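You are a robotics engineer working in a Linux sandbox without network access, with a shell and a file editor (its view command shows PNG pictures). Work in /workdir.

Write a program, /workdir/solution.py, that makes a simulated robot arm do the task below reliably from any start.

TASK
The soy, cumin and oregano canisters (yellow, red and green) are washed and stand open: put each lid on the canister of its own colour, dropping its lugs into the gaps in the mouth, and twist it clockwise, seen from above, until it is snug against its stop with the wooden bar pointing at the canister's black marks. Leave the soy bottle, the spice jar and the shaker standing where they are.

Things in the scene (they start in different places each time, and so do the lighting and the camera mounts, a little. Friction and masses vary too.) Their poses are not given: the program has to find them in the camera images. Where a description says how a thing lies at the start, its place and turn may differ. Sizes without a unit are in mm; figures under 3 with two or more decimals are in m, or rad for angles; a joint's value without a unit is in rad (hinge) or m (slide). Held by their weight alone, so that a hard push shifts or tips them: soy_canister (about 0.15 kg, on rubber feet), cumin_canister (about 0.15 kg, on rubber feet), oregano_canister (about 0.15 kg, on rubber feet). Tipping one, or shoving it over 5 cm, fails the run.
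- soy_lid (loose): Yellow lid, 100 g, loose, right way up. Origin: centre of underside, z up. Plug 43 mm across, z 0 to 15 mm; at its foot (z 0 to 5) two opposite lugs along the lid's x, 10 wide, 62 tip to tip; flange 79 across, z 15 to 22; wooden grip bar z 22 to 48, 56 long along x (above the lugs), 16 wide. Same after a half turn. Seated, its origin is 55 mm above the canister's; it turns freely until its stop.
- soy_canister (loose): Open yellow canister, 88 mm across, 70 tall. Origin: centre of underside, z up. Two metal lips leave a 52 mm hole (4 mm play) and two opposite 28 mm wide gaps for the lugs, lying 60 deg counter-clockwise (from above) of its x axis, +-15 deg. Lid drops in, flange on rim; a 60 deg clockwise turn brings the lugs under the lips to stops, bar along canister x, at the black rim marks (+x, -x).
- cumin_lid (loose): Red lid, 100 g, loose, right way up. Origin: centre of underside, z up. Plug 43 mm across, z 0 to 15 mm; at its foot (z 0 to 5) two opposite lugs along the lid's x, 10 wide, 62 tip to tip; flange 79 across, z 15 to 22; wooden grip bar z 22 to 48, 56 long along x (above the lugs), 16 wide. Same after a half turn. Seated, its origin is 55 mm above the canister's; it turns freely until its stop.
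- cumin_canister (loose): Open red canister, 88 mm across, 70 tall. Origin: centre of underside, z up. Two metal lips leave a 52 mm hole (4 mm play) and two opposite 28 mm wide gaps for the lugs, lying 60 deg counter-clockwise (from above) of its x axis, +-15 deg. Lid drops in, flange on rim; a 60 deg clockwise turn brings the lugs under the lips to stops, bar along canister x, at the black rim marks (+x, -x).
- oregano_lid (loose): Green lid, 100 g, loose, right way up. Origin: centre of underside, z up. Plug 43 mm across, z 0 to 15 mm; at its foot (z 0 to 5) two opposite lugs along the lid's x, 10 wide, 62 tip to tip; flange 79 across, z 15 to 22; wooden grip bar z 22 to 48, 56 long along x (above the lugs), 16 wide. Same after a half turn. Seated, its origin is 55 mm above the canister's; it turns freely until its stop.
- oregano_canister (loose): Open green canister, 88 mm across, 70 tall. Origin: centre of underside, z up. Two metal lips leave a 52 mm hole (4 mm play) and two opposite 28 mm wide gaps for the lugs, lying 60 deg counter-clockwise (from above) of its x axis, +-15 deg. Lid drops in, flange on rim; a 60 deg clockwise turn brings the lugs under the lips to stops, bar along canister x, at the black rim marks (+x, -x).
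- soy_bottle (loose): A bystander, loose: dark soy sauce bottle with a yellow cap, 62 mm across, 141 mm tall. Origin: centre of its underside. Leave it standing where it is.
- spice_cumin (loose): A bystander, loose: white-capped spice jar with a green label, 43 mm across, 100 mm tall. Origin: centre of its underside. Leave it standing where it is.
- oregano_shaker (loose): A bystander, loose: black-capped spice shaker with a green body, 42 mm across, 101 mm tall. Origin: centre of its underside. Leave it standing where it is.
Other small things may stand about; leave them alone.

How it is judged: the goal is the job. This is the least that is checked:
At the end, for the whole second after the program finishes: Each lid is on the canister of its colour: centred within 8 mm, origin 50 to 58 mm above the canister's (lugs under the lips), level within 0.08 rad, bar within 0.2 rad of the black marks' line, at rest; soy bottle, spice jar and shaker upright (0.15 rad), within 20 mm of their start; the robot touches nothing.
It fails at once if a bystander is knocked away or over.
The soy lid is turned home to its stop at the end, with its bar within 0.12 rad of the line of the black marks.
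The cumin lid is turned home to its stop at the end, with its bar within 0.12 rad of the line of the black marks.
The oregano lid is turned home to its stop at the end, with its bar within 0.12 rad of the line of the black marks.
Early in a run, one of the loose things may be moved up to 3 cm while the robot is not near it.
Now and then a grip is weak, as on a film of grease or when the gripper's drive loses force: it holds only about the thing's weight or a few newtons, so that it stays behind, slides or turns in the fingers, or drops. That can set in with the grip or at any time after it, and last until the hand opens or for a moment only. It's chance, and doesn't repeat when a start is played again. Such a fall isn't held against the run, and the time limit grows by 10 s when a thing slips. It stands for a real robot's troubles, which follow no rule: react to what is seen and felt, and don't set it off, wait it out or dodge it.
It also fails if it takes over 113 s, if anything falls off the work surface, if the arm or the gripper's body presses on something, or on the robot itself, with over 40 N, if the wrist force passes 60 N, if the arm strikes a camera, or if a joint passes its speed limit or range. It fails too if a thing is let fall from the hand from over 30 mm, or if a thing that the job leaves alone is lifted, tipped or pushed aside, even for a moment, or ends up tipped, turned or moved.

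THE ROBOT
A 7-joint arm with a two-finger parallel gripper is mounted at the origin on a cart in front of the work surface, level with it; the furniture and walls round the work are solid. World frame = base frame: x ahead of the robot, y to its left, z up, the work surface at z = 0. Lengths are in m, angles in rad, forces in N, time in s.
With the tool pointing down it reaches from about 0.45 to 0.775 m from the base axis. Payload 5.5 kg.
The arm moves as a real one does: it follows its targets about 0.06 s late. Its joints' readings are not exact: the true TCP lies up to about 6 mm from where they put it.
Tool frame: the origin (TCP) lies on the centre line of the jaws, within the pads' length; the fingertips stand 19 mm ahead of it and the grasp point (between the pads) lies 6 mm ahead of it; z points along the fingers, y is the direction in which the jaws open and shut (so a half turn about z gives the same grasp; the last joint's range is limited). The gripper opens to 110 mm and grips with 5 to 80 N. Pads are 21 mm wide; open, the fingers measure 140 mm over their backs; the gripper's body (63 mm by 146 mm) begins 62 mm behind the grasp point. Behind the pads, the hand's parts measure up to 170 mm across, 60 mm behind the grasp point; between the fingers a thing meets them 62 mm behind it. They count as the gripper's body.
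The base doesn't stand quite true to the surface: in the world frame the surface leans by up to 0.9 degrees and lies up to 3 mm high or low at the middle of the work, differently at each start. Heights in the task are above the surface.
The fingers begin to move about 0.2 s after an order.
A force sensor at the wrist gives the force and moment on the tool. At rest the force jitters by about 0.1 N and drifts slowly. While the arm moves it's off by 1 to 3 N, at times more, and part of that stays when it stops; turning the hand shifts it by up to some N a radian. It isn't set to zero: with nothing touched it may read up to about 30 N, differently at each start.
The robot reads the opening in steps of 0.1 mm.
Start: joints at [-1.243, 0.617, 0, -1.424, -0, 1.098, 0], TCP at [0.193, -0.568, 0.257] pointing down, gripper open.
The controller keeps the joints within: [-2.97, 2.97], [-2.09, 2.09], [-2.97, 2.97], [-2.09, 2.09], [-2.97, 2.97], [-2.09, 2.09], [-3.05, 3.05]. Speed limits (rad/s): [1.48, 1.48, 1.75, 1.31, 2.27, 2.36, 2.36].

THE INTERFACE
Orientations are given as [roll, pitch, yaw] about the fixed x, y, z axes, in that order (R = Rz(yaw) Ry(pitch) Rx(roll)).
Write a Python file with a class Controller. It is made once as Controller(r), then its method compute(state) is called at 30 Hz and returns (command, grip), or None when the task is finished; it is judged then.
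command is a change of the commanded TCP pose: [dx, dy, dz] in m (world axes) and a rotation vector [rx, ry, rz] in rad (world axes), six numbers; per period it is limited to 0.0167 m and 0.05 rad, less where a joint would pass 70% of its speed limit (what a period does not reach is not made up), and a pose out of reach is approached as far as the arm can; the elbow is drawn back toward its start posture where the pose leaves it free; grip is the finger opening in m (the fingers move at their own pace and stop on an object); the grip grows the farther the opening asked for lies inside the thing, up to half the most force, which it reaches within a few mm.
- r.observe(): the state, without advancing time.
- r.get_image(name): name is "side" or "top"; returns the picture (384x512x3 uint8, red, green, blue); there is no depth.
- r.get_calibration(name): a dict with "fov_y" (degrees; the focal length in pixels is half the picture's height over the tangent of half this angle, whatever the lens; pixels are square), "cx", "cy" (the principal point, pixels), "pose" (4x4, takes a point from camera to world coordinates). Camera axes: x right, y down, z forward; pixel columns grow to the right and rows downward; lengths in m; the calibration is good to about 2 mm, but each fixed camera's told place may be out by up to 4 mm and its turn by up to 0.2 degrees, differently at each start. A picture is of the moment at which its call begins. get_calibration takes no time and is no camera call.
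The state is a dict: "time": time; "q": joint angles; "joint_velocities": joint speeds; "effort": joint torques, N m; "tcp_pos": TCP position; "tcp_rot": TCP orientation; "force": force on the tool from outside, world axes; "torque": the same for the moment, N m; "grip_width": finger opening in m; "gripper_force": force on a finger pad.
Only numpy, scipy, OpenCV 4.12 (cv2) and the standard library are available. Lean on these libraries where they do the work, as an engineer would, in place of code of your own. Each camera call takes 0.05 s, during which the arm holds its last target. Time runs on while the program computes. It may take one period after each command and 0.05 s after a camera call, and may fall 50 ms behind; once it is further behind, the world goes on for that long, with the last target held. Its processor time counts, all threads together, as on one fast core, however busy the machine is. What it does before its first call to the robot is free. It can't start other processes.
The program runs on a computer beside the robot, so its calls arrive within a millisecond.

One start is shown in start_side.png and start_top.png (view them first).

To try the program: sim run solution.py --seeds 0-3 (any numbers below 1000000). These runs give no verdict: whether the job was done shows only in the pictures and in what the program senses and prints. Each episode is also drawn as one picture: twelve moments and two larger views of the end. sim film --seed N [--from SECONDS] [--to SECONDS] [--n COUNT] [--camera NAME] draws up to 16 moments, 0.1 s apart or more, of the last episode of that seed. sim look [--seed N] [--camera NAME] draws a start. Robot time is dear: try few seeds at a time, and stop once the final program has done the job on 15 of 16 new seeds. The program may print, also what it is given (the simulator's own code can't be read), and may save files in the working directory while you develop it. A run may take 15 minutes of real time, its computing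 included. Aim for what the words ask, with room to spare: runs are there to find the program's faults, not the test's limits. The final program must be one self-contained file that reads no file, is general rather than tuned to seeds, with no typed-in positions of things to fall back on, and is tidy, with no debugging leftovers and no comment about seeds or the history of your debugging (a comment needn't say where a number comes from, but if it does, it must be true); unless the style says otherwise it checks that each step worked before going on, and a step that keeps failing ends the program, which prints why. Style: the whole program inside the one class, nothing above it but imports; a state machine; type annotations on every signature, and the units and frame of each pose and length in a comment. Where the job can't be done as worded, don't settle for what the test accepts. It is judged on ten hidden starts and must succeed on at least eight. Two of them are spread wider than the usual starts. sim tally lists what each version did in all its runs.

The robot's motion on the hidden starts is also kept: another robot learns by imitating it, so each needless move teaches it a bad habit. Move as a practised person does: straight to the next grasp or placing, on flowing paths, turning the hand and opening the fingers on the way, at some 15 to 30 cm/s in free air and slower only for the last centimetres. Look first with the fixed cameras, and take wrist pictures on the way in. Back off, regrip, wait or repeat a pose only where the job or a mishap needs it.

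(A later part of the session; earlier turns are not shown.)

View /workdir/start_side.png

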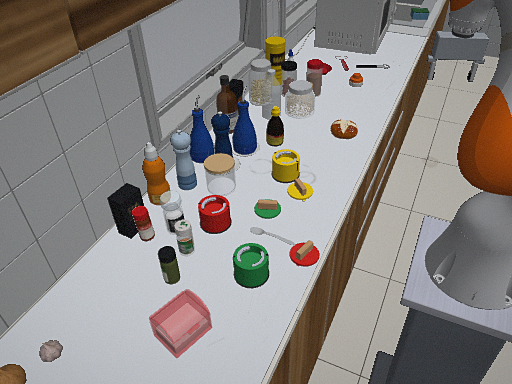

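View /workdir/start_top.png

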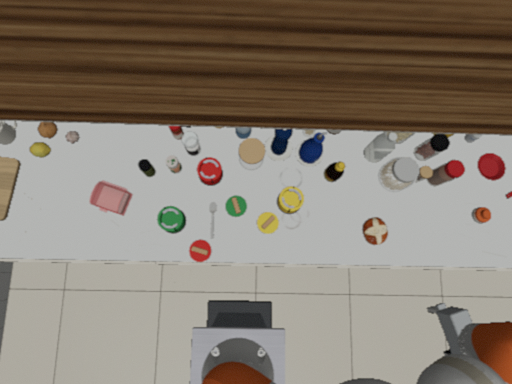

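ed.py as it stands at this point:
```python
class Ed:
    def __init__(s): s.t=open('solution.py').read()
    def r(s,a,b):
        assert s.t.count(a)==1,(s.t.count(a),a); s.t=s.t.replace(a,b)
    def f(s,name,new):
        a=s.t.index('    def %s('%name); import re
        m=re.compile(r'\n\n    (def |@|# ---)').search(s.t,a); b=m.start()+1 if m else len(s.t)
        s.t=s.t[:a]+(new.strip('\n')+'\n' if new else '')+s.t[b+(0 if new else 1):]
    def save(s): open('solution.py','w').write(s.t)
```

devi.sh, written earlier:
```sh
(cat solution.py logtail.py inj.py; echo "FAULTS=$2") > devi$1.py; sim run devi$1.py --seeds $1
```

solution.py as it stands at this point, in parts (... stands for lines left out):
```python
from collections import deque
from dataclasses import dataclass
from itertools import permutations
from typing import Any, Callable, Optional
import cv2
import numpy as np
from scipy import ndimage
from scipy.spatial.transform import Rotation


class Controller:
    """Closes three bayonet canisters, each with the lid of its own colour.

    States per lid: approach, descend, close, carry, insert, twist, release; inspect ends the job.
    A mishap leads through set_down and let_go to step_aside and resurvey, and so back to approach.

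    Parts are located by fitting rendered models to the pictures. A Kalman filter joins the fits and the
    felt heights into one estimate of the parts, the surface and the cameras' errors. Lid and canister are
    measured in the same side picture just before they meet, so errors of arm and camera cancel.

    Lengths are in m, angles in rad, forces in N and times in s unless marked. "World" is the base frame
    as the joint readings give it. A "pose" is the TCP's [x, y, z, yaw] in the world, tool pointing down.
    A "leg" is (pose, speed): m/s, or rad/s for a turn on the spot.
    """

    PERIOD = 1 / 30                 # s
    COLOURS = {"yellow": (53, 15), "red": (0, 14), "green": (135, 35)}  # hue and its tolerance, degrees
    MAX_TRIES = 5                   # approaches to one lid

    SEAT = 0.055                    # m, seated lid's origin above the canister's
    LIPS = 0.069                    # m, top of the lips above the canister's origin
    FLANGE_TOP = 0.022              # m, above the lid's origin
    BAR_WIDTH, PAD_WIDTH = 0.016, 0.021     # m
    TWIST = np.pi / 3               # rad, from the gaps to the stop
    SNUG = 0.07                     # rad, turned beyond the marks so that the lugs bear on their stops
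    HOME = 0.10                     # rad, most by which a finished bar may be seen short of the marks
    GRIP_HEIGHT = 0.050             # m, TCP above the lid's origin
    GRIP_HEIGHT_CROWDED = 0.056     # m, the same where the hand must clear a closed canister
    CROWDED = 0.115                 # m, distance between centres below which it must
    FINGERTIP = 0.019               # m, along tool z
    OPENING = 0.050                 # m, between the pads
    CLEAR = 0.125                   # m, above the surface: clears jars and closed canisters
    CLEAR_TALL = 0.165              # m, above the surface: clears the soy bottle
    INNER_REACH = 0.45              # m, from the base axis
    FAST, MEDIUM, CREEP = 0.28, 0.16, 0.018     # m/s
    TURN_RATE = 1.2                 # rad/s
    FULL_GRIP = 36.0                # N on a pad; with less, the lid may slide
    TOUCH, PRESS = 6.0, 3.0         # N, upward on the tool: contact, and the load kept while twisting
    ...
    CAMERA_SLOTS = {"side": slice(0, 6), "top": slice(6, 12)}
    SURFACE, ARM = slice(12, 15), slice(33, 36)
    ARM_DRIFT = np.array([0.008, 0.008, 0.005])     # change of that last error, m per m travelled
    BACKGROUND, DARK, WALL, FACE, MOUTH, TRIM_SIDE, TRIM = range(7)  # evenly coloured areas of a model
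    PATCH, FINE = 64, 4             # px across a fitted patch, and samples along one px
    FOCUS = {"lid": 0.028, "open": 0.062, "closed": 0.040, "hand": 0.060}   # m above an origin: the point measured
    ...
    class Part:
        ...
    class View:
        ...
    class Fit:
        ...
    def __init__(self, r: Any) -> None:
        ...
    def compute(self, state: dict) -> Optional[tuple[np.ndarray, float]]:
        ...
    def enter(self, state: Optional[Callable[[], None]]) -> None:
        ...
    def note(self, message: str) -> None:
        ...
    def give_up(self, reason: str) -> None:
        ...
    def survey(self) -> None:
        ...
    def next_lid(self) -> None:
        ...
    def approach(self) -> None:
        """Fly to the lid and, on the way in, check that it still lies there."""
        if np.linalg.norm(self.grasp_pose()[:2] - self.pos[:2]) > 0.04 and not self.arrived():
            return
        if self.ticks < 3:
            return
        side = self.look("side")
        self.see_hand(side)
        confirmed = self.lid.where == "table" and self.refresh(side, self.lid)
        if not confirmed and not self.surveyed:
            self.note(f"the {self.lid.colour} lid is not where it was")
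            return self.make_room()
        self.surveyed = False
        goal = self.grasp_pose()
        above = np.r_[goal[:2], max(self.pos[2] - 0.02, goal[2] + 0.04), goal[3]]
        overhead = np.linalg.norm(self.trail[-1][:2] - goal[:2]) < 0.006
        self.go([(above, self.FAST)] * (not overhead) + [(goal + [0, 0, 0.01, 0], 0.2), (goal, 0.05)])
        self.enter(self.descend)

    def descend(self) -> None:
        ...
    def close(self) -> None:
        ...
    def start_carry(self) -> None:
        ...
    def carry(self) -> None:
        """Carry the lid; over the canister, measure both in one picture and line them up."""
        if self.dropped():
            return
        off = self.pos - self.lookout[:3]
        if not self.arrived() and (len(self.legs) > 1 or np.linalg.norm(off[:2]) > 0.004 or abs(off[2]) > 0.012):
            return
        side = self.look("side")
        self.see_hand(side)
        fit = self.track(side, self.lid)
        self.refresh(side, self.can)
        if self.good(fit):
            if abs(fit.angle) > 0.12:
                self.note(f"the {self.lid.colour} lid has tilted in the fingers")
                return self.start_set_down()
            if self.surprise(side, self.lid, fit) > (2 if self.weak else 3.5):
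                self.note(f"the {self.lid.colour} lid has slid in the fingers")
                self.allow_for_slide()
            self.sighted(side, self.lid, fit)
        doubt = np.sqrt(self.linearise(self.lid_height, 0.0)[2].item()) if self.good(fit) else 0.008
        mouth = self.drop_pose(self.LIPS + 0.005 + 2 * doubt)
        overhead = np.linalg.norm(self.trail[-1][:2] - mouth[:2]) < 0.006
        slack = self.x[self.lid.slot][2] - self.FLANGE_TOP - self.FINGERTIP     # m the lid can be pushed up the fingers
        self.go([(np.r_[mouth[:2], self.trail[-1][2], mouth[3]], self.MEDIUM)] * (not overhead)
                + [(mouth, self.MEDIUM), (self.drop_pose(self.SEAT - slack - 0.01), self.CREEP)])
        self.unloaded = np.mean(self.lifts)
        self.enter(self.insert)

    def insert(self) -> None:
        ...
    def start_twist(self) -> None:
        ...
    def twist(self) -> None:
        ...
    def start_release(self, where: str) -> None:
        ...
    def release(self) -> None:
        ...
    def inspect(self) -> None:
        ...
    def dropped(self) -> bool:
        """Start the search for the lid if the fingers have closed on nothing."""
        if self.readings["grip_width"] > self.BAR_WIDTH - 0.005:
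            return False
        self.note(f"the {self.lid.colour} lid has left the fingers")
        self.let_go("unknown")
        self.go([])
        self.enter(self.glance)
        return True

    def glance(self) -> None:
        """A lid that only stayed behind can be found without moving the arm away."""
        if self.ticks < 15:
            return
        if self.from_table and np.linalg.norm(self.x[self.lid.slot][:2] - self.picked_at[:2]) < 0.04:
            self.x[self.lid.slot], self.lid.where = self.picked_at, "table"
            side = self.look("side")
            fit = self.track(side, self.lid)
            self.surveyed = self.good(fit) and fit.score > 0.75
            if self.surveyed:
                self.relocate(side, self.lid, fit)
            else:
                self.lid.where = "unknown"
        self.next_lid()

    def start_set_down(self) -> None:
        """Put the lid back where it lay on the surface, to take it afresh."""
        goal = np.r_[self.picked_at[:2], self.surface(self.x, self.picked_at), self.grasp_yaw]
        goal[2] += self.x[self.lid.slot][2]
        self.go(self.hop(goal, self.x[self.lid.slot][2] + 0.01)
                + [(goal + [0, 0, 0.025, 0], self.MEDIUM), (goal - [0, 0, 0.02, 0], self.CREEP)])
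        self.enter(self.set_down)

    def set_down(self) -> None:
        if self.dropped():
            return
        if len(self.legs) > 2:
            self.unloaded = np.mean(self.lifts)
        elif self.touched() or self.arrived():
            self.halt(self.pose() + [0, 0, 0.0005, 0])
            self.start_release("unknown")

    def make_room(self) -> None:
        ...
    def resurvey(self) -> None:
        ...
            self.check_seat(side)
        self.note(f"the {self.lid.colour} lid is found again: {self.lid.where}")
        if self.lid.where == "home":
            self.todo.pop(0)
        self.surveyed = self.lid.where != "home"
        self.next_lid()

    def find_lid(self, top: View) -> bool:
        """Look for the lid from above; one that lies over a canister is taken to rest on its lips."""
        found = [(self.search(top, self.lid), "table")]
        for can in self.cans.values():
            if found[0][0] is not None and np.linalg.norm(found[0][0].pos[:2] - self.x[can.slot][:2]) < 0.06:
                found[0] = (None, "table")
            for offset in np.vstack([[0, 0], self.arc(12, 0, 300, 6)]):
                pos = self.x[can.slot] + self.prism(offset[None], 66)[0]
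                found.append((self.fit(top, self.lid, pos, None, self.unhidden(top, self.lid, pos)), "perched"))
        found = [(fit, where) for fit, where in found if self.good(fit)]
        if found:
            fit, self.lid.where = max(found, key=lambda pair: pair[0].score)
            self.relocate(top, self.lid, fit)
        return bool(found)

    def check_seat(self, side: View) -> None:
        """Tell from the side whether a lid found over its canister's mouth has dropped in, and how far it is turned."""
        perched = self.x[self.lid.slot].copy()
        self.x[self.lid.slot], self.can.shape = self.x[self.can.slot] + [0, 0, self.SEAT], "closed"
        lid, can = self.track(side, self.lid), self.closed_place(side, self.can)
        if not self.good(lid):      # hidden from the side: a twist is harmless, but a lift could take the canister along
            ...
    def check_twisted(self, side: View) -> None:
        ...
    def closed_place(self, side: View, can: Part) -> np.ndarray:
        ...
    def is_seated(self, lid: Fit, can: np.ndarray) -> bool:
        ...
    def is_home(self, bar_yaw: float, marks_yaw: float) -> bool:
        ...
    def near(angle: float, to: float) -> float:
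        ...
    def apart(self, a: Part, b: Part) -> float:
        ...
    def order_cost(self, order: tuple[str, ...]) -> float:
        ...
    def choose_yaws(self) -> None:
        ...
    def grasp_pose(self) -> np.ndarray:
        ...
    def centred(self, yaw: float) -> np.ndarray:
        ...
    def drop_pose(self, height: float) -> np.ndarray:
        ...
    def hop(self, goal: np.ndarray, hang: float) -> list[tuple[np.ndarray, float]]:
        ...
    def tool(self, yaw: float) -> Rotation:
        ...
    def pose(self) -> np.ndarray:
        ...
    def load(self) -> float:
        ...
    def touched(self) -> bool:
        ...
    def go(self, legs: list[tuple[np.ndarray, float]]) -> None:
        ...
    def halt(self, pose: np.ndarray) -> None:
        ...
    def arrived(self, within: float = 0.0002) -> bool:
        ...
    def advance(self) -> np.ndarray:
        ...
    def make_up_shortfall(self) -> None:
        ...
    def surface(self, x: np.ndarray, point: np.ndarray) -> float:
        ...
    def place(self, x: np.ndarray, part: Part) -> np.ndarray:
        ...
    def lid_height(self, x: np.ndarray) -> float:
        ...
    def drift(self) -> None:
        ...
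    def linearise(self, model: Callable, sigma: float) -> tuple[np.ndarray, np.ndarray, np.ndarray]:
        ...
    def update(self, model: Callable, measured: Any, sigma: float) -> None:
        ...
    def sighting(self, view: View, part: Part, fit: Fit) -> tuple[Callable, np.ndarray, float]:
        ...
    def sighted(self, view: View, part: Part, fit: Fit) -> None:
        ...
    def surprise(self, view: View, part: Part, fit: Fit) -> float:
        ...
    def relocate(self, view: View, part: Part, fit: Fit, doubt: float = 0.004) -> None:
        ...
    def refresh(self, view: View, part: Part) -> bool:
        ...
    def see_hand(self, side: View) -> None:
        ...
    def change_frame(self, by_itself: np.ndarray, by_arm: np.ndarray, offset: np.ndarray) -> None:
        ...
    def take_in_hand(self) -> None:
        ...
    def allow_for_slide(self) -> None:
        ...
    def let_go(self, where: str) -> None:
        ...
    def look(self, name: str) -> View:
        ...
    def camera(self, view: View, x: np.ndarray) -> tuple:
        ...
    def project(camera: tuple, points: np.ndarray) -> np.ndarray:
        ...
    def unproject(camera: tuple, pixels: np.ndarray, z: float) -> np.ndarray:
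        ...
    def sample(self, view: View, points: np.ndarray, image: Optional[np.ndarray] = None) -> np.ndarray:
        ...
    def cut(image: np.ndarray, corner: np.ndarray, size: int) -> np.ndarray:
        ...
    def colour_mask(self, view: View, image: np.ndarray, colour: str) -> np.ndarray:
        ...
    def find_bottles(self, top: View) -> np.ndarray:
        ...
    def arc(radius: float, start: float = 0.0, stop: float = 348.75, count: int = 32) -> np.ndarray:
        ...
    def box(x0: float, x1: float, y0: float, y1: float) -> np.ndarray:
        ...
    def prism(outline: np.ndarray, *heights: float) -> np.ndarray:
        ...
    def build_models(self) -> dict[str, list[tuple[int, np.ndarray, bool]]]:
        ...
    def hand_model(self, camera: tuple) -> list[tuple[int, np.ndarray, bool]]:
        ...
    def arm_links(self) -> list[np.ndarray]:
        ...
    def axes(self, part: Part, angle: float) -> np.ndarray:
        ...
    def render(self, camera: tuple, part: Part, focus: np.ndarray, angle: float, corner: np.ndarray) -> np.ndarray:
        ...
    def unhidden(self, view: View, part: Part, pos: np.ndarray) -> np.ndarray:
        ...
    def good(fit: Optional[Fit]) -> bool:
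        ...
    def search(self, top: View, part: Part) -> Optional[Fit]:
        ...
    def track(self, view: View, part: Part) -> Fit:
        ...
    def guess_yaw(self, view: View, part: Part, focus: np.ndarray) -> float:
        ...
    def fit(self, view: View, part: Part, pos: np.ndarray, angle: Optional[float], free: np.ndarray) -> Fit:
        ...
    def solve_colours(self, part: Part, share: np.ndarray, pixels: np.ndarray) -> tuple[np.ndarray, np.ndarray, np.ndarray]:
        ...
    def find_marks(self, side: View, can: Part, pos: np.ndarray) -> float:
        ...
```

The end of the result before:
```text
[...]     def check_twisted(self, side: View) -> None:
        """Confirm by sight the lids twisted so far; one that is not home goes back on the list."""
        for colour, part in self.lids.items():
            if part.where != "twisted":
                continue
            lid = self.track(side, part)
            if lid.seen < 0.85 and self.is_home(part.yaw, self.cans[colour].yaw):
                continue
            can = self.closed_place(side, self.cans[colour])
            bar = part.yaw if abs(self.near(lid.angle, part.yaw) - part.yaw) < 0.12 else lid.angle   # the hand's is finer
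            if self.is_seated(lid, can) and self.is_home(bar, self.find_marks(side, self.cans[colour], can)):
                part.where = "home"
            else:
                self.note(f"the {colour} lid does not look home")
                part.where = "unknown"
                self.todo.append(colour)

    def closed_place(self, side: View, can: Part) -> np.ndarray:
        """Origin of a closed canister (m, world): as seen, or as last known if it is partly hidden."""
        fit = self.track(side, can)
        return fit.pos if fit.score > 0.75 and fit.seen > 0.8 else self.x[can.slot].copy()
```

```bash
cd /workdir; export OMP_NUM_THREADS=1; cat > e12.py <<'E'
from ed import Ed
e=Ed()
e.r('''        """Start the search for the lid if the fingers have closed on nothing."""''','''        """If the fingers have closed on nothing, stop sinking at once, rise clear and start the search."""''')
e.r('''        self.go([])
        self.enter(self.glance)''','''        self.trail.extend([np.r_[x, y, max(z, self.pos[2] + 0.003), yaw] for x, y, z, yaw in self.trail])
        self.go(self.hop(self.trail[-1], self.FINGERTIP)[:1])
        self.enter(self.glance)''')
e.r('''        if self.ticks < 15:
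''','''        if self.ticks < 15 or not self.arrived(0.005):
''')
e.r("A mishap leads through set_down and let_go to step_aside and resurvey, and so back to approach.","A mishap leads to set_down or glance, then if need be to resurvey with the arm aside, and back to approach.")
e.r('''"World" is the base frame
    as the joint readings give it. A "pose" is the TCP's [x, y, z, yaw] in the world, tool pointing down.
    A "leg" is (pose, speed): m/s, or rad/s for a turn on the spot.''','''"World" is the robot's base
    frame. A "pose" is the TCP's [x, y, z, yaw] in the world as the joint readings give it, tool pointing down.
    A "leg" is (pose, speed), the speed in m/s, or in rad/s during a twist.''')
e.r('''        if np.linalg.norm(self.grasp_pose()[:2] - self.pos[:2]) > 0.04 and not self.arrived():
            return
        if self.ticks < 3:
            return
''','''        near = np.linalg.norm(self.grasp_pose()[:2] - self.pos[:2]) < 0.04
        if self.ticks < 3 or not (near or self.arrived()):
            return
''')
e.r('''        self.go([(above, self.FAST)] * (not overhead) + [(goal + [0, 0, 0.01, 0], 0.2), (goal, 0.05)])
''','''        across = [] if overhead else [(above, self.FAST)]
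        self.go(across + [(goal + [0, 0, 0.01, 0], 0.2), (goal, 0.05)])
''')
e.r('''        self.go([(np.r_[mouth[:2], self.trail[-1][2], mouth[3]], self.MEDIUM)] * (not overhead)
                + [(mouth''','''        across = [] if overhead else [(np.r_[mouth[:2], self.trail[-1][2], mouth[3]], self.MEDIUM)]
        self.go(across + [(mouth''')
e.f('find_lid','''
    def find_lid(self, top: View) -> bool:
        """Look for the lid from above; one that lies over a canister is taken to rest on its lips."""
        origins = [self.x[can.slot] for can in self.cans.values()]
        loose, found = self.search(top, self.lid), []
        if loose is not None and all(np.linalg.norm((loose.pos - origin)[:2]) > 0.06 for origin in origins):
            found.append((loose, "table"))
        for origin in origins:
            for pos in origin + self.prism(np.vstack([[0, 0], self.arc(12, 0, 300, 6)]), 66):
                found.append((self.fit(top, self.lid, pos, None, self.unhidden(top, self.lid, pos)), "perched"))
        found = [(fit, where) for fit, where in found if self.good(fit)]
        if found:
            fit, self.lid.where = max(found, key=lambda pair: pair[0].score)
            self.relocate(top, self.lid, fit)
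        return bool(found)
''')
e.r('''    def set_down(self) -> None:
''','''    def set_down(self) -> None:
        """Let go once the lid touches the surface."""
''')
e.save()
E
python3 e12.py; bash devi.sh 20 "['perch','stay','perch']"; sed -n '470,$p' solution.py
```

```text
seed 20: ran (35.87 s, 0.55 s of it while the program computed)
  peaks (forces smoothed over 0.04 s; joint_speed as a share of its limit): {'wrist_N': 27.28, 'joint_speed': 0.6}
  printed:
    INJECT perch
      6.8 red contact err 7.1 mm, inhand [-0.6 -0.  54.7] recentre [-4.4  9.7]
    6.8 s: the red lid met the canister 22 mm above its seat
      9.3 red contact err 0.4 mm, inhand [-3.7 -0.  54.3] recentre [-0.2  0.1]
         CHECK red can turned -0.065 moved [ 0.5 -0.1] short -0.005 off [ 0.3 -0.5]
    INJECT stay 12.975
    13.4 s: the green lid has left the fingers
      19.8 green contact err -0.2 mm, inhand [ 0.3 -0.  49.7] recentre [ 0.1 -0.3]
         CHECK green can turned -0.051 moved [ 0.7 -0. ] short -0.019 off [-1.7  0.6]
    INJECT perch
    26.0 s: the yellow lid has left the fingers
         CHECK yellow can turned 0.000 moved [ 0.3 -0.2] short 1.071 off [-1.2 -0.8]
    28.5 s: the yellow lid is found again: seated
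         CHECK yellow can turned 0.000 moved [-0.  -0.3] short -0.070 off [ 0.2 -0.1]
    34.5 s: all lids are on
seed 20 drawn, picture: /workdir/pics/film_43_20.png
1 run
        """Origin of a closed canister (m, world): as seen, or as last known if it is partly hidden."""
        fit = self.track(side, can)
        return fit.pos if fit.score > 0.75 and fit.seen > 0.8 else self.x[can.slot].copy()

    def is_seated(self, lid: Fit, can: np.ndarray) -> bool:
        """Whether a lid fitted at its seat's height is over a canister's origin (m, world); a higher one seems beyond."""
        return self.good(lid) and np.linalg.norm(lid.pos[:2] - can[:2]) < 0.008

    def is_home(self, bar_yaw: float, marks_yaw: float) -> bool:
        return self.near(bar_yaw, marks_yaw + self.TWIST / 2) - marks_yaw < self.HOME

    # ------------------------------------------------------------------ planning

    @staticmethod
    def near(angle: float, to: float) -> float:
        """The angle, give or take half turns, nearest to another."""
        return to + (angle - to + np.pi / 2) % np.pi - np.pi / 2

    def apart(self, a: Part, b: Part) -> float:
        """Distance between two standing parts in world xy, m."""
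        return np.linalg.norm(self.x[a.slot][:2] - self.x[b.slot][:2])

    def order_cost(self, order: tuple[str, ...]) -> float:
        """Travel in m, plus a charge for each lid to be taken from beside a closed canister."""
        stops = [self.pos] + [self.x[part.slot] for c in order for part in (self.lids[c], self.cans[c])]
        crowded = sum(self.apart(self.lids[c], self.cans[earlier]) < self.CROWDED
                      for i, c in enumerate(order) for earlier in order[:i])
        return np.linalg.norm(np.diff(stops, axis=0)[:, :2], axis=1).sum() + 0.3 * crowded

    def choose_yaws(self) -> None:
        """Choose the half turns for grasp and drop that turn the hand least within the last joint's range."""
        now = self.trail[-1][3]
        at_hand, at_lid, at_can = (np.arctan2(p[1], p[0]) for p in (self.pos, self.x[self.lid.slot], self.x[self.can.slot]))
        base = self.readings["q"][6] + self.pose()[3] - at_hand     # last joint = base + bearing - yaw
        options = []
        for grasp in self.near(self.lid.yaw, now) + np.pi * np.arange(-1, 2):
            for drop in self.near(self.can.yaw + self.TWIST, grasp) + np.pi * np.arange(-1, 2):
                joint = base + np.array([at_lid - grasp, at_can - drop, at_can - drop + self.TWIST + self.SNUG])
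                options.append((np.abs(joint).max() > 2.7, abs(grasp - now) + abs(drop - grasp), grasp, drop))
        self.grasp_yaw, self.drop_yaw = min(options)[2:]

    def grasp_pose(self) -> np.ndarray:
        """Pose with the bar between the pads."""
        crowded = any(can.shape == "closed" and can is not self.can and self.apart(self.lid, can) < self.CROWDED
                      for can in self.cans.values()) and self.lid.where == "table"
        height = self.GRIP_HEIGHT_CROWDED if crowded else self.GRIP_HEIGHT
        return np.r_[self.x[self.lid.slot] - self.x[self.ARM] + [0, 0, height], self.near(self.lid.yaw, self.grasp_yaw)]

    def centred(self, yaw: float) -> np.ndarray:
        """TCP position (m, world) that would put the held lid's origin on the canister's, at a yaw of the hand."""
        return self.x[self.can.slot] - self.x[self.ARM] - self.tool(yaw).apply(self.x[self.lid.slot])

    def drop_pose(self, height: float) -> np.ndarray:
        """Pose with the held lid's origin `height` m above the canister's and its lugs over the gaps."""
        yaw = self.near(self.can.yaw + self.TWIST, self.drop_yaw)
        return np.r_[self.centred(yaw) + [0, 0, height], yaw]

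    def hop(self, goal: np.ndarray, hang: float) -> list[tuple[np.ndarray, float]]:
        """Legs up and across to above a pose, clear of all things with `hang` m of tool or lid below the TCP."""
        share = np.linspace(0, 1, 13)
        path = self.trail[-1] + share[:, None] * (goal - self.trail[-1])
        radius = np.linalg.norm(path[:, :2], axis=1)
        least = np.interp(share, [0, 0.3, 0.7, 1], np.minimum([radius[0], 1, 1, radius[-1]], self.INNER_REACH))
        path[:, :2] *= np.maximum(1, least / radius)[:, None]
        bottle_near = np.linalg.norm(path[:, None, :2] - self.tall, axis=2).min(initial=1.0) < 0.06
        level = self.surface(self.x, goal) + (self.CLEAR_TALL if bottle_near else self.CLEAR) + hang
        path[:, 2] = np.linspace(max(level, self.trail[-1][2]), max(level, goal[2]), len(path))
        return [(pose, self.FAST) for pose in path]

    # ------------------------------------------------------------------ motion

    def tool(self, yaw: float) -> Rotation:
        """Tool to world, for a tool square to the surface."""
        return self.lean * Rotation.from_euler("xyz", [np.pi, 0, yaw])

    def pose(self) -> np.ndarray:
        """The measured pose."""
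        return np.r_[self.pos, self.near(self.readings["tcp_rot"][2], self.sent[-1][3])]

    def load(self) -> float:
        """Upward force on the tool, N."""
        return self.lifts[-1] - self.unloaded

    def touched(self) -> bool:
        """Whether the tool bears on something; until it does, the sensor's drift is followed."""
        if self.load() > self.TOUCH:
            return True
        self.unloaded += 0.1 * np.clip(self.load(), -2, 1)
        return False

    def go(self, legs: list[tuple[np.ndarray, float]]) -> None:
        self.legs = deque(legs)

    def halt(self, pose: np.ndarray) -> None:
        """Drop the plan and hold a pose at once."""
        self.legs.clear()
        self.trail.extend([pose] * len(self.kernel))
        self.give, self.steady = 0.0, 0

    def arrived(self, within: float = 0.0002) -> bool:
        """Whether the plan has less than `within` m left, a turn counting as at 0.05 m radius."""
        left = self.trail[-1] - self.kernel @ np.array(self.trail)
        return not self.legs and np.linalg.norm(left * [1, 1, 1, 0.05]) < within

    def advance(self) -> np.ndarray:
        """Run one period along the legs and return the command; averaging the trail rounds every corner."""
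        point, time = self.trail[-1], self.PERIOD
        twisting = self.state == self.twist
        while self.legs and time > 0:
            goal, speed = self.legs[0]
            step = goal - point
            need = max(np.linalg.norm(step[:3]) / speed, abs(step[3]) / (speed if twisting else self.TURN_RATE))
            point = self.legs.popleft()[0] if need <= time else point + step * time / need
            time -= need
        self.trail.append(point)
        if self.steady > 3 and self.state not in (self.twist, self.release):
            self.make_up_shortfall()
        target = self.kernel @ np.array(self.trail) + [0, 0, self.give, 0]
        shift = target[:3] - self.sent[-1][:3]
        shift *= min(1, 0.016 / (np.linalg.norm(shift) + 1e-9))
        turn = np.clip((self.tool(target[3]) * self.sent_rot.inv()).as_rotvec(), [-0.002, -0.002, -0.049], [0.002, 0.002, 0.049])
        self.sent.append(self.sent[-1] + np.r_[shift, turn[2]])
        self.sent_rot = Rotation.from_rotvec(turn) * self.sent_rot
        return np.r_[shift, turn]

    def make_up_shortfall(self) -> None:
        """The robot drops what a joint's speed or range cuts from a command: keep the record of it true."""
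        shortfall = self.pose() - np.array([0.75, 0.16, 0.09]) @ np.array(self.sent)    # as the arm lags
        if np.linalg.norm(shortfall * [1, 1, 1, 0.1]) > 0.0005:
            self.sent.extend([pose + 0.3 * shortfall for pose in self.sent])
            self.sent_rot = Rotation.from_euler("z", 0.3 * shortfall[3]) * self.sent_rot

    # ------------------------------------------------------------------ estimation

    def surface(self, x: np.ndarray, point: np.ndarray) -> float:
        """World z of the surface under a world point, m."""
        return x[self.SURFACE] @ [1, point[0] - 0.55, point[1]]

    def place(self, x: np.ndarray, part: Part) -> np.ndarray:
        """A part's origin in the world, m."""
        if part is self.hand:
            return self.pos + x[self.ARM]
        return self.pos + x[self.ARM] + self.rot.as_matrix() @ x[part.slot] if part.where == "hand" else x[part.slot]

    def lid_height(self, x: np.ndarray) -> float:
        """The lid's origin above its canister's, m."""
        return self.place(x, self.lid)[2] - x[self.can.slot][2]

    def drift(self) -> None:
        """Widen the arm's error for the way gone since it was last used."""
        if self.drifted_to is not None:
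            self.cov[self.ARM, self.ARM] += np.diag(self.ARM_DRIFT * np.linalg.norm(self.pos - self.drifted_to)) ** 2
        self.drifted_to = self.pos

    def linearise(self, model: Callable, sigma: float) -> tuple[np.ndarray, np.ndarray, np.ndarray]:
        """A measurement's expected value, its Jacobian and its covariance."""
        expected = np.atleast_1d(model(self.x))
        jacobian = np.array([model(self.x + step) - expected for step in 1e-6 * np.eye(len(self.x))]).T / 1e-6
        return expected, jacobian, jacobian @ self.cov @ jacobian.T + sigma ** 2 * np.eye(len(expected))

    def update(self, model: Callable, measured: Any, sigma: float) -> None:
        expected, jacobian, spread = self.linearise(model, sigma)
        gain = self.cov @ jacobian.T @ np.linalg.inv(spread)
        self.x = self.x + gain @ (measured - expected)
        self.cov = self.cov - gain @ spread @ gain.T

    def sighting(self, view: View, part: Part, fit: Fit) -> tuple[Callable, np.ndarray, float]:
        """A fit as a measurement: the model of the part's pixel, the pixel seen and its error, px."""
        up = [0, 0, self.FOCUS[part.shape]]
        return (lambda x: self.project(self.camera(view, x), self.place(x, part) + up),
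                self.project(self.camera(view, self.x), fit.pos + up), 0.15 / fit.seen)

    def sighted(self, view: View, part: Part, fit: Fit) -> None:
        self.update(*self.sighting(view, part, fit))

    def surprise(self, view: View, part: Part, fit: Fit) -> float:
        """How far a fit lies from the estimate, in standard deviations."""
        model, pixel, sigma = self.sighting(view, part, fit)
        expected, _, spread = self.linearise(model, sigma)
        return np.sqrt((pixel - expected) @ np.linalg.solve(spread, pixel - expected))

    def relocate(self, view: View, part: Part, fit: Fit, doubt: float = 0.004) -> None:
        """Forget where a part was and take it from a fit; off the surface, its height is good to `doubt` m."""
        self.x[part.slot], part.yaw = fit.pos, fit.angle
        self.cov[part.slot, :] = self.cov[:, part.slot] = 0
        self.cov[part.slot, part.slot] = np.diag([0.05, 0.05, 0.05 if part.where == "table" else doubt]) ** 2
        self.sighted(view, part, fit)
        if part.where == "table":
            self.update(lambda x: x[part.slot][2] - self.surface(x, x[part.slot]), 0.0, 0.0004)

    def refresh(self, view: View, part: Part) -> bool:
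        """Look again for a standing part near its known place; false if it is not seen there."""
        fit = self.track(view, part)
        if not self.good(fit):
            return False
        turned = self.near(fit.angle, part.yaw) - part.yaw
        if self.surprise(view, part, fit) > 4.5 or (abs(turned) > 0.12 and fit.seen > 0.8):
            self.note(f"the {part.colour} {'lid' if part.shape == 'lid' else 'canister'} has moved")
            self.relocate(view, part, fit)
        else:
            self.sighted(view, part, fit)
            part.yaw += 0.4 * turned * fit.seen ** 4
        return True

    def see_hand(self, side: View) -> None:
        """Measure where the hand really is."""
        self.drift()
        fit = self.track(side, self.hand)
        if self.good(fit) and fit.score > 0.72 and self.surprise(side, self.hand, fit) < 5:
            self.sighted(side, self.hand, fit)

    def change_frame(self, by_itself: np.ndarray, by_arm: np.ndarray, offset: np.ndarray) -> None:
        """Replace the lid's origin in the filter by a linear function of itself and the arm's error."""
        change = np.eye(len(self.x))
        change[self.lid.slot, self.lid.slot], change[self.lid.slot, self.ARM] = by_itself, by_arm
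        self.x, self.cov = change @ self.x, change @ self.cov @ change.T
        self.x[self.lid.slot] += offset

    def take_in_hand(self) -> None:
        """Carry the lid's estimate over to the tool frame; the jaws have centred it in tool y."""
        self.from_table = self.lid.where == "table"
        if self.from_table:
            self.picked_at = self.x[self.lid.slot].copy()
        self.drift()
        to_tool = np.diag([1, 0, 1]) @ self.rot.as_matrix().T
        self.change_frame(to_tool, -to_tool, -to_tool @ self.pos)
        self.cov[self.lid.slot, self.lid.slot] += np.diag([0.001, 0.0004, 0.0006]) ** 2
        self.lid.where, self.unloaded, self.weak = "hand", np.mean(self.lifts), False

    def allow_for_slide(self) -> None:
        """Widen the held lid's place along the pads, in tool x and z."""
        self.cov[self.lid.slot, self.lid.slot] += np.diag([0.002, 0.0, 0.008]) ** 2

    def let_go(self, where: str) -> None:
        """Open the fingers and carry a held lid's estimate back to the world."""
        if self.lid.where == "hand":
            self.change_frame(self.rot.as_matrix(), np.eye(3), self.pos)
            pried = np.clip(self.readings["grip_width"] - self.BAR_WIDTH, 0, 0.01)      # by a bar that lags the hand
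            self.lid.yaw = self.trail[-1][3] + pried / self.PAD_WIDTH
        self.lid.where, self.grip = where, self.OPENING

    # ------------------------------------------------------------------ cameras

    def look(self, name: str) -> View:
        """Take a picture, smoothed so that both cameras blur alike."""
        cal = self.r.get_calibration(name)
        image = cv2.GaussianBlur(np.float32(self.r.get_image(name)), (0, 0), 0.9 if name == "side" else 0.5)
< truncated lines 268-329 >
...oat) -> np.ndarray:
        """Outline in mm."""
        return np.array([[x0, y0], [x1, y0], [x1, y1], [x0, y1]], float)

    @staticmethod
    def prism(outline: np.ndarray, *heights: float) -> np.ndarray:
        """Points in m of an outline (mm) at some heights (mm)."""
        return np.vstack([np.c_[outline, np.full(len(outline), z)] for z in heights]) / 1000

    def build_models(self) -> dict[str, list[tuple[int, np.ndarray, bool]]]:
        """Convex pieces in drawing order: (area, points in the part's frame, seen only through the mouth)."""
        arc, box, prism = self.arc, self.box, self.prism
        flange, bar = arc(38.5), box(-27, 27, -7, 7)        # 1 mm under size, as they show in the pictures
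        lid = [(self.WALL, prism(flange, 15, 22), False), (self.FACE, prism(flange, 22), False),
               (self.TRIM_SIDE, prism(bar, 22, 48), False), (self.TRIM, prism(bar, 48), False)]
        body = [(self.DARK, prism(arc(45), 0, 7), False),
                (self.WALL, prism(arc(44), 7, 70), False), (self.FACE, prism(arc(44), 70), False)]
        lips = [np.vstack([arc(radius, start, start + 28, 3) for radius in (26.5, 35)])
                for middle in (-30, 150) for start in range(middle - 56, middle + 56, 28)]
        mouth = [(self.MOUTH, prism(arc(34), 70), False), (self.FACE, prism(arc(34), 45), True),
                 *[(self.TRIM_SIDE, prism(piece, 64, 69), True) for piece in lips],
                 *[(self.TRIM, prism(piece, 69), True) for piece in lips],
                 *[(self.DARK, prism(sign * box(38, 44, -1.5, 1.5), 70), False) for sign in (1, -1)]]
        return {"lid": lid, "open": body + mouth, "closed": body}

    def hand_model(self, camera: tuple) -> list[tuple[int, np.ndarray, bool]]:
        """The hand's pieces, like a part's, about the TCP with z up the tool and y along the jaws."""
        box, prism = self.box, self.prism
        gap = 500 * self.readings["grip_width"]             # mm
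        near = np.sign((camera[0] - self.pos) @ self.axes(self.hand, 0.0)[:, 1])
        finger, body = near * box(-10.5, 10.5, gap, gap + 14), near * box(-23.5, 23.5, -72, 72)
        pieces = [(self.TRIM_SIDE, prism(-finger, -19, 60)), (self.DARK, prism(-finger[:2], -19, 9)),
                  (self.TRIM_SIDE, prism(finger, -19, 60)), (self.MOUTH, prism(finger[2:], -19, 60)),
                  (self.WALL, prism(body, 58, 127)), (self.TRIM, prism(body[2:], 58, 127)), (self.FACE, prism(body, 127))]
        return [(area, points, False) for area, points in pieces]

    def arm_links(self) -> list[np.ndarray]:
        """Points (m, world) whose hulls enclose the upper arm and the forearm."""
        base, shoulder_angle = self.readings["q"][:2]
        shoulder = np.array([0, 0, 0.36])
        elbow = shoulder + 0.42 * Rotation.from_euler("yz", [shoulder_angle, base]).apply([0, 0, 1])
        wrist = self.pos - self.rot.apply([0, 0, 0.265])
        ball = np.vstack([self.prism(self.arc(78), 0), self.prism(self.arc(55), -55, 55), self.prism(self.arc(1), -78, 78)])
        return [np.vstack([a + ball, b + ball]) for a, b in ((shoulder, elbow), (elbow, wrist))]

    def axes(self, part: Part, angle: float) -> np.ndarray:
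        """Part to world, for a fit's angle."""
        if part.where in ("hand", "arm"):
            return (self.rot * Rotation.from_euler("xy", [np.pi, angle])).as_matrix()
        return Rotation.from_euler("z", angle).as_matrix()

    def render(self, camera: tuple, part: Part, focus: np.ndarray, angle: float, corner: np.ndarray) -> np.ndarray:
        """Each area's share of each pixel of a patch, with the part's measured point at `focus` (m, world)."""
        axes = self.axes(part, angle)
        origin = focus - axes[:, 2] * self.FOCUS[part.shape]
        areas = np.zeros((self.PATCH * self.FINE,) * 2, np.uint8)
        inside = np.full_like(areas, self.MOUTH)
        for area, points, within in self.hand_model(camera) if part is self.hand else self.models[part.shape]:
            pixels = (self.project(camera, points @ axes.T + origin) - corner + 0.5) * self.FINE - 0.5
            cv2.fillConvexPoly(inside if within else areas, cv2.convexHull(np.int32(pixels * 16)), area, shift=4)
        np.copyto(areas, inside, where=areas == self.MOUTH)
        counts = np.bincount((self.cells + areas).ravel(), minlength=7 * self.PATCH ** 2)
        return cv2.GaussianBlur(np.float32(counts).reshape(self.PATCH, self.PATCH, 7) / self.FINE ** 2, (5, 5), 0.8)

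    def unhidden(self, view: View, part: Part, pos: np.ndarray) -> np.ndarray:
        """Mask of the pixels in which no other known thing hides a part at `pos` (m, world)."""
        camera, tcp = self.camera(view, self.x), self.place(self.x, self.hand)
        distance = np.linalg.norm(pos - camera[0])
        solids = self.arm_links()
        if np.linalg.norm(tcp - camera[0]) < distance + 0.05:
            pieces = [self.prism(self.arc(45), 128, 350), self.prism(self.arc(65), 160, 350)]   # the wrist
            if part is not self.hand:
                pieces += [points for _, points, _ in self.hand_model(camera)]
            solids += [tcp + points @ self.axes(self.hand, 0.0).T for points in pieces]
        for other in self.parts:
            if other is part or other.where == "unknown":
                continue
            at, held = self.place(self.x, other), other.where == "hand"
            beneath = np.linalg.norm((at - pos)[:2]) < 0.05 and at[2] < pos[2]
            if (np.linalg.norm(at - camera[0]) < distance and not beneath) or (held and part is self.hand):
                axes = self.axes(other, 0.0 if held else other.yaw)
                solids += [at + points @ axes.T for area, points, within in self.models[other.shape]
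                           if area in (self.WALL, self.TRIM_SIDE) and not within]
        free = np.ones(view.image.shape[:2], np.uint8)
        for points in solids:
            cv2.fillConvexPoly(free, cv2.convexHull(np.int32(self.project(camera, points) * 16)), 0, shift=4)
        return np.float32(cv2.erode(free, np.ones((3, 3), np.uint8)))

    # ------------------------------------------------------------------ fitting

    @staticmethod
    def good(fit: Optional[Fit]) -> bool:
        return fit is not None and fit.score > 0.55 and fit.seen > 0.2

    def search(self, top: View, part: Part) -> Optional[Fit]:
        """The best fit of a part to any broad blob of its colour within reach."""
        camera = self.camera(top, self.x)
        blobs = cv2.morphologyEx(np.uint8(self.colour_mask(top, top.image, part.colour)), cv2.MORPH_CLOSE,
                                 cv2.getStructuringElement(cv2.MORPH_ELLIPSE, (9, 9)))
        depth = cv2.GaussianBlur(cv2.distanceTransform(blobs, cv2.DIST_L2, 5), (0, 0), 1.5)     # px from the edge
        fits = []
        for row, column in np.argwhere((depth > 5) & (depth == cv2.dilate(depth, np.ones((11, 11))))):
            pos = self.unproject(camera, np.array([column, row]), 0.65 * self.FOCUS[part.shape]) * [1, 1, 0]
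            if pos[0] > 0.33 and np.linalg.norm(pos) < 0.82:
                fits.append(self.fit(top, part, pos, None, self.unhidden(top, part, pos)))
        return max(fits, key=lambda fit: fit.score, default=None)

    def track(self, view: View, part: Part) -> Fit:
        """Fit a part near its known place: within a few cm if it stands alone on the surface."""
        camera, pos = self.camera(view, self.x), self.place(self.x, part)
        free = self.unhidden(view, part, pos)
        if part.where in ("hand", "arm"):
            return self.fit(view, part, pos, 0.0, free)
        if part.where == "table" and part.shape != "closed":
            reach, up = 16, np.array([0, 0, self.FOCUS[part.shape]])    # px; m
            corner = np.round(self.project(camera, pos + 0.6 * up)) - self.PATCH // 2
            cover = self.render(camera, part, pos + up, part.yaw, corner)
            template = cover[..., [self.WALL, self.FACE, self.MOUTH]].sum(axis=2) - 0.5
            template *= cv2.erode(cover[..., self.BACKGROUND], np.ones((5, 5))) < 0.5
            image, visible = (self.cut(a, corner - reach, self.PATCH + 2 * reach) for a in (view.image, free))
            match = cv2.matchTemplate((self.colour_mask(view, image, part.colour) - 0.5) * visible, template, cv2.TM_CCORR)
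            shift = np.array(cv2.minMaxLoc(match)[3]) - reach
            pos = self.unproject(camera, self.project(camera, pos + up) + shift, pos[2] + up[2]) - up
        fit = self.fit(view, part, pos, part.yaw, free)
        if fit.score < 0.7 and fit.seen > 0.2 and part.shape != "closed":
            fit = max(fit, self.fit(view, part, pos, None, free), key=lambda f: f.score)
        return fit

    def guess_yaw(self, view: View, part: Part, focus: np.ndarray) -> float:
        """Rough world yaw, from where a ring about the part's axis crosses the wooden bar or the metal lips."""
        # Ring radius and height above the focus in mm, the trim's colour, and the part's yaw less the trim's.
        radius, rise, colour, offset = (20, 20, (0.86, 0.71, 0.54), 0.0) if part.shape == "lid" else (30, 7, 0.95, np.pi / 6)
        ring = self.arc(radius)
        unlike = np.linalg.norm(self.sample(view, focus + self.prism(ring, rise)) / view.white - colour, axis=1)
        return np.angle(np.exp(-unlike / 0.25) @ (ring @ [1, 1j]) ** 2) / 2 + offset

    def fit(self, view: View, part: Part, pos: np.ndarray, angle: Optional[float], free: np.ndarray) -> Fit:
        """Slide and turn a model, level with `pos` (m, world), onto the picture by robust Gauss-Newton steps.

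        The areas' colours are solved for along the way and the background is filled in from around the part.
        """
        camera, up = self.camera(view, self.x), np.array([0, 0, self.FOCUS[part.shape]])
        corner = np.round(self.project(camera, pos + 0.6 * up)) - self.PATCH // 2
        patch, free = self.cut(view.image, corner, self.PATCH), self.cut(free, corner, self.PATCH)
        focus, guessing = pos + up, angle is None
        for i in range(12):
            if guessing and i in (0, 3):
                angle = self.guess_yaw(view, part, focus)
            cover = self.render(camera, part, focus, angle, corner)
            if i % 3 == 0:
                ahead, back = (self.render(camera, part, focus, angle + step, corner) for step in (0.06, -0.06))
                by_angle = (ahead - back) / 0.12
            around = np.float32(cover[..., self.BACKGROUND] > 0.998)
            use = (around == 0) & (free > 0)
            if use.sum() < 100:
                return self.Fit(pos, angle, 0.0, 0.0)
            around *= free
            behind = (cv2.GaussianBlur(patch * around[..., None], (0, 0), 1.2)[use]
                      / (cv2.GaussianBlur(around, (0, 0), 1.2)[use][:, None] + 1e-9))
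            share, own = cover[use][:, 1:], patch[use] - cover[use][:, :1] * behind
            colours, error, weight = self.solve_colours(part, share, own)
            by_v, by_u = np.gradient(cover, axis=(0, 1))
            jacobian = np.stack([(d[:, 1:] @ colours + d[:, :1] * behind).ravel()
                                 for d in (-by_u[use], -by_v[use], by_angle[use])])
            weighted = jacobian * np.repeat(weight, 3)
            step = np.linalg.solve(weighted @ jacobian.T + np.eye(3), weighted @ error.ravel())
            focus = self.unproject(camera, self.project(camera, focus) + 0.85 * np.clip(step[:2], -3, 3), focus[2])
            angle += 0.85 * np.clip(step[2], -0.4, 0.4)
            if np.abs(step * [1, 1, 6]).max() < 0.07 and i >= 3 * guessing:
                break
        contrast = weight @ ((patch[use] - np.average(patch[use], 0, weight)) ** 2).sum(axis=1)
        score = 1 - np.sqrt(weight @ (error ** 2).sum(axis=1) / contrast)
        if part is not self.hand:
            body = self.WALL if part.shape == "closed" else self.FACE
            score *= self.colour_mask(view, np.float32(colours[None]), part.colour)[0, body - 1]
        seen = np.average(free, weights=1 - cover[..., self.BACKGROUND])
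        if part.where != "hand" and part.shape in ("lid", "open"):
            red, green, blue = (patch[use] / view.white).T
            wooden = (np.abs(red - green - 0.16) < 0.11) & (np.abs(green - blue - 0.18) < 0.1)
            wood = np.average(wooden, weights=cover[use][:, self.TRIM] ** 2 + 1e-12) > 0.3
            trim = colours[self.TRIM - 1] / view.white
            metal = trim.max() > 0.6 and trim.min() > 0.7 * trim.max()
            score *= wood if part.shape == "lid" else metal
            seen = min(seen, np.average(free, weights=cover[..., self.TRIM] + 1e-9))
        elif part.shape == "closed":        # with the top covered, it is the foot that fixes the place
            seen = np.average(free, weights=cover[..., self.DARK] + 1e-9)
        return self.Fit(focus - up, angle, score, seen)

    def solve_colours(self, part: Part, share: np.ndarray, pixels: np.ndarray) -> tuple[np.ndarray, np.ndarray, np.ndarray]:
        """Colours of the areas but the background, each pixel's error, and its weight (low for outliers)."""
        weight, tie, expected = np.ones(len(share)), np.full(6, 1e-3), np.zeros((6, 3))
        for _ in range(3):
            colours = np.linalg.solve(share.T * weight @ share + np.diag(tie), share.T * weight @ pixels + tie[:, None] * expected)
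            error = pixels - share @ colours
            weight = 1 / (1 + (error ** 2).sum(axis=1) / 30 ** 2)
            if part.shape == "lid":     # the flange's edge is too thin to show its colour: it is the face's, in shade
                face = colours[self.FACE - 1]
                tie[self.WALL - 1], expected[self.WALL - 1] = 300, 0.55 * face + 0.45 * face.min()
        return colours, error, weight

    def find_marks(self, side: View, can: Part, pos: np.ndarray) -> float:
        """World yaw of the black marks of a closed canister at `pos` (m, world); the known yaw unless they show clearly."""
        ring = self.arc(1, 0, 359, 360)
        towards = (side.pose[:3, 3] - pos)[:2]
        facing = ring @ towards / np.linalg.norm(towards)
        rim = self.sample(side, pos + self.prism(42.5 * ring, 70))
        wall = np.mean([self.sample(side, pos + self.prism(44 * ring, z)) for z in (50, 54, 58, 62)], axis=0)
        channel = wall[facing > 0.55].mean(axis=0).argmax()
        darkness = np.zeros(360)
        for colours, width, shown in ((rim, 35, facing > -0.6), (wall, 25, facing > 0.55)):    # width in degrees
            filled = ndimage.grey_closing(colours[:, channel], width, mode="wrap")
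            darkness += (1 - colours[:, channel] / (filled + 1e-6)) * shown
        darkness = ndimage.gaussian_filter1d(darkness[:180] + darkness[180:], 3, mode="wrap")
        peak = darkness.argmax()
        if darkness[peak] < max(0.3, 2 * np.roll(darkness, -peak)[20:-20].max()) or abs(facing[peak]) < 0.65:
            return can.yaw
        return self.near(np.radians(peak), can.yaw)
```

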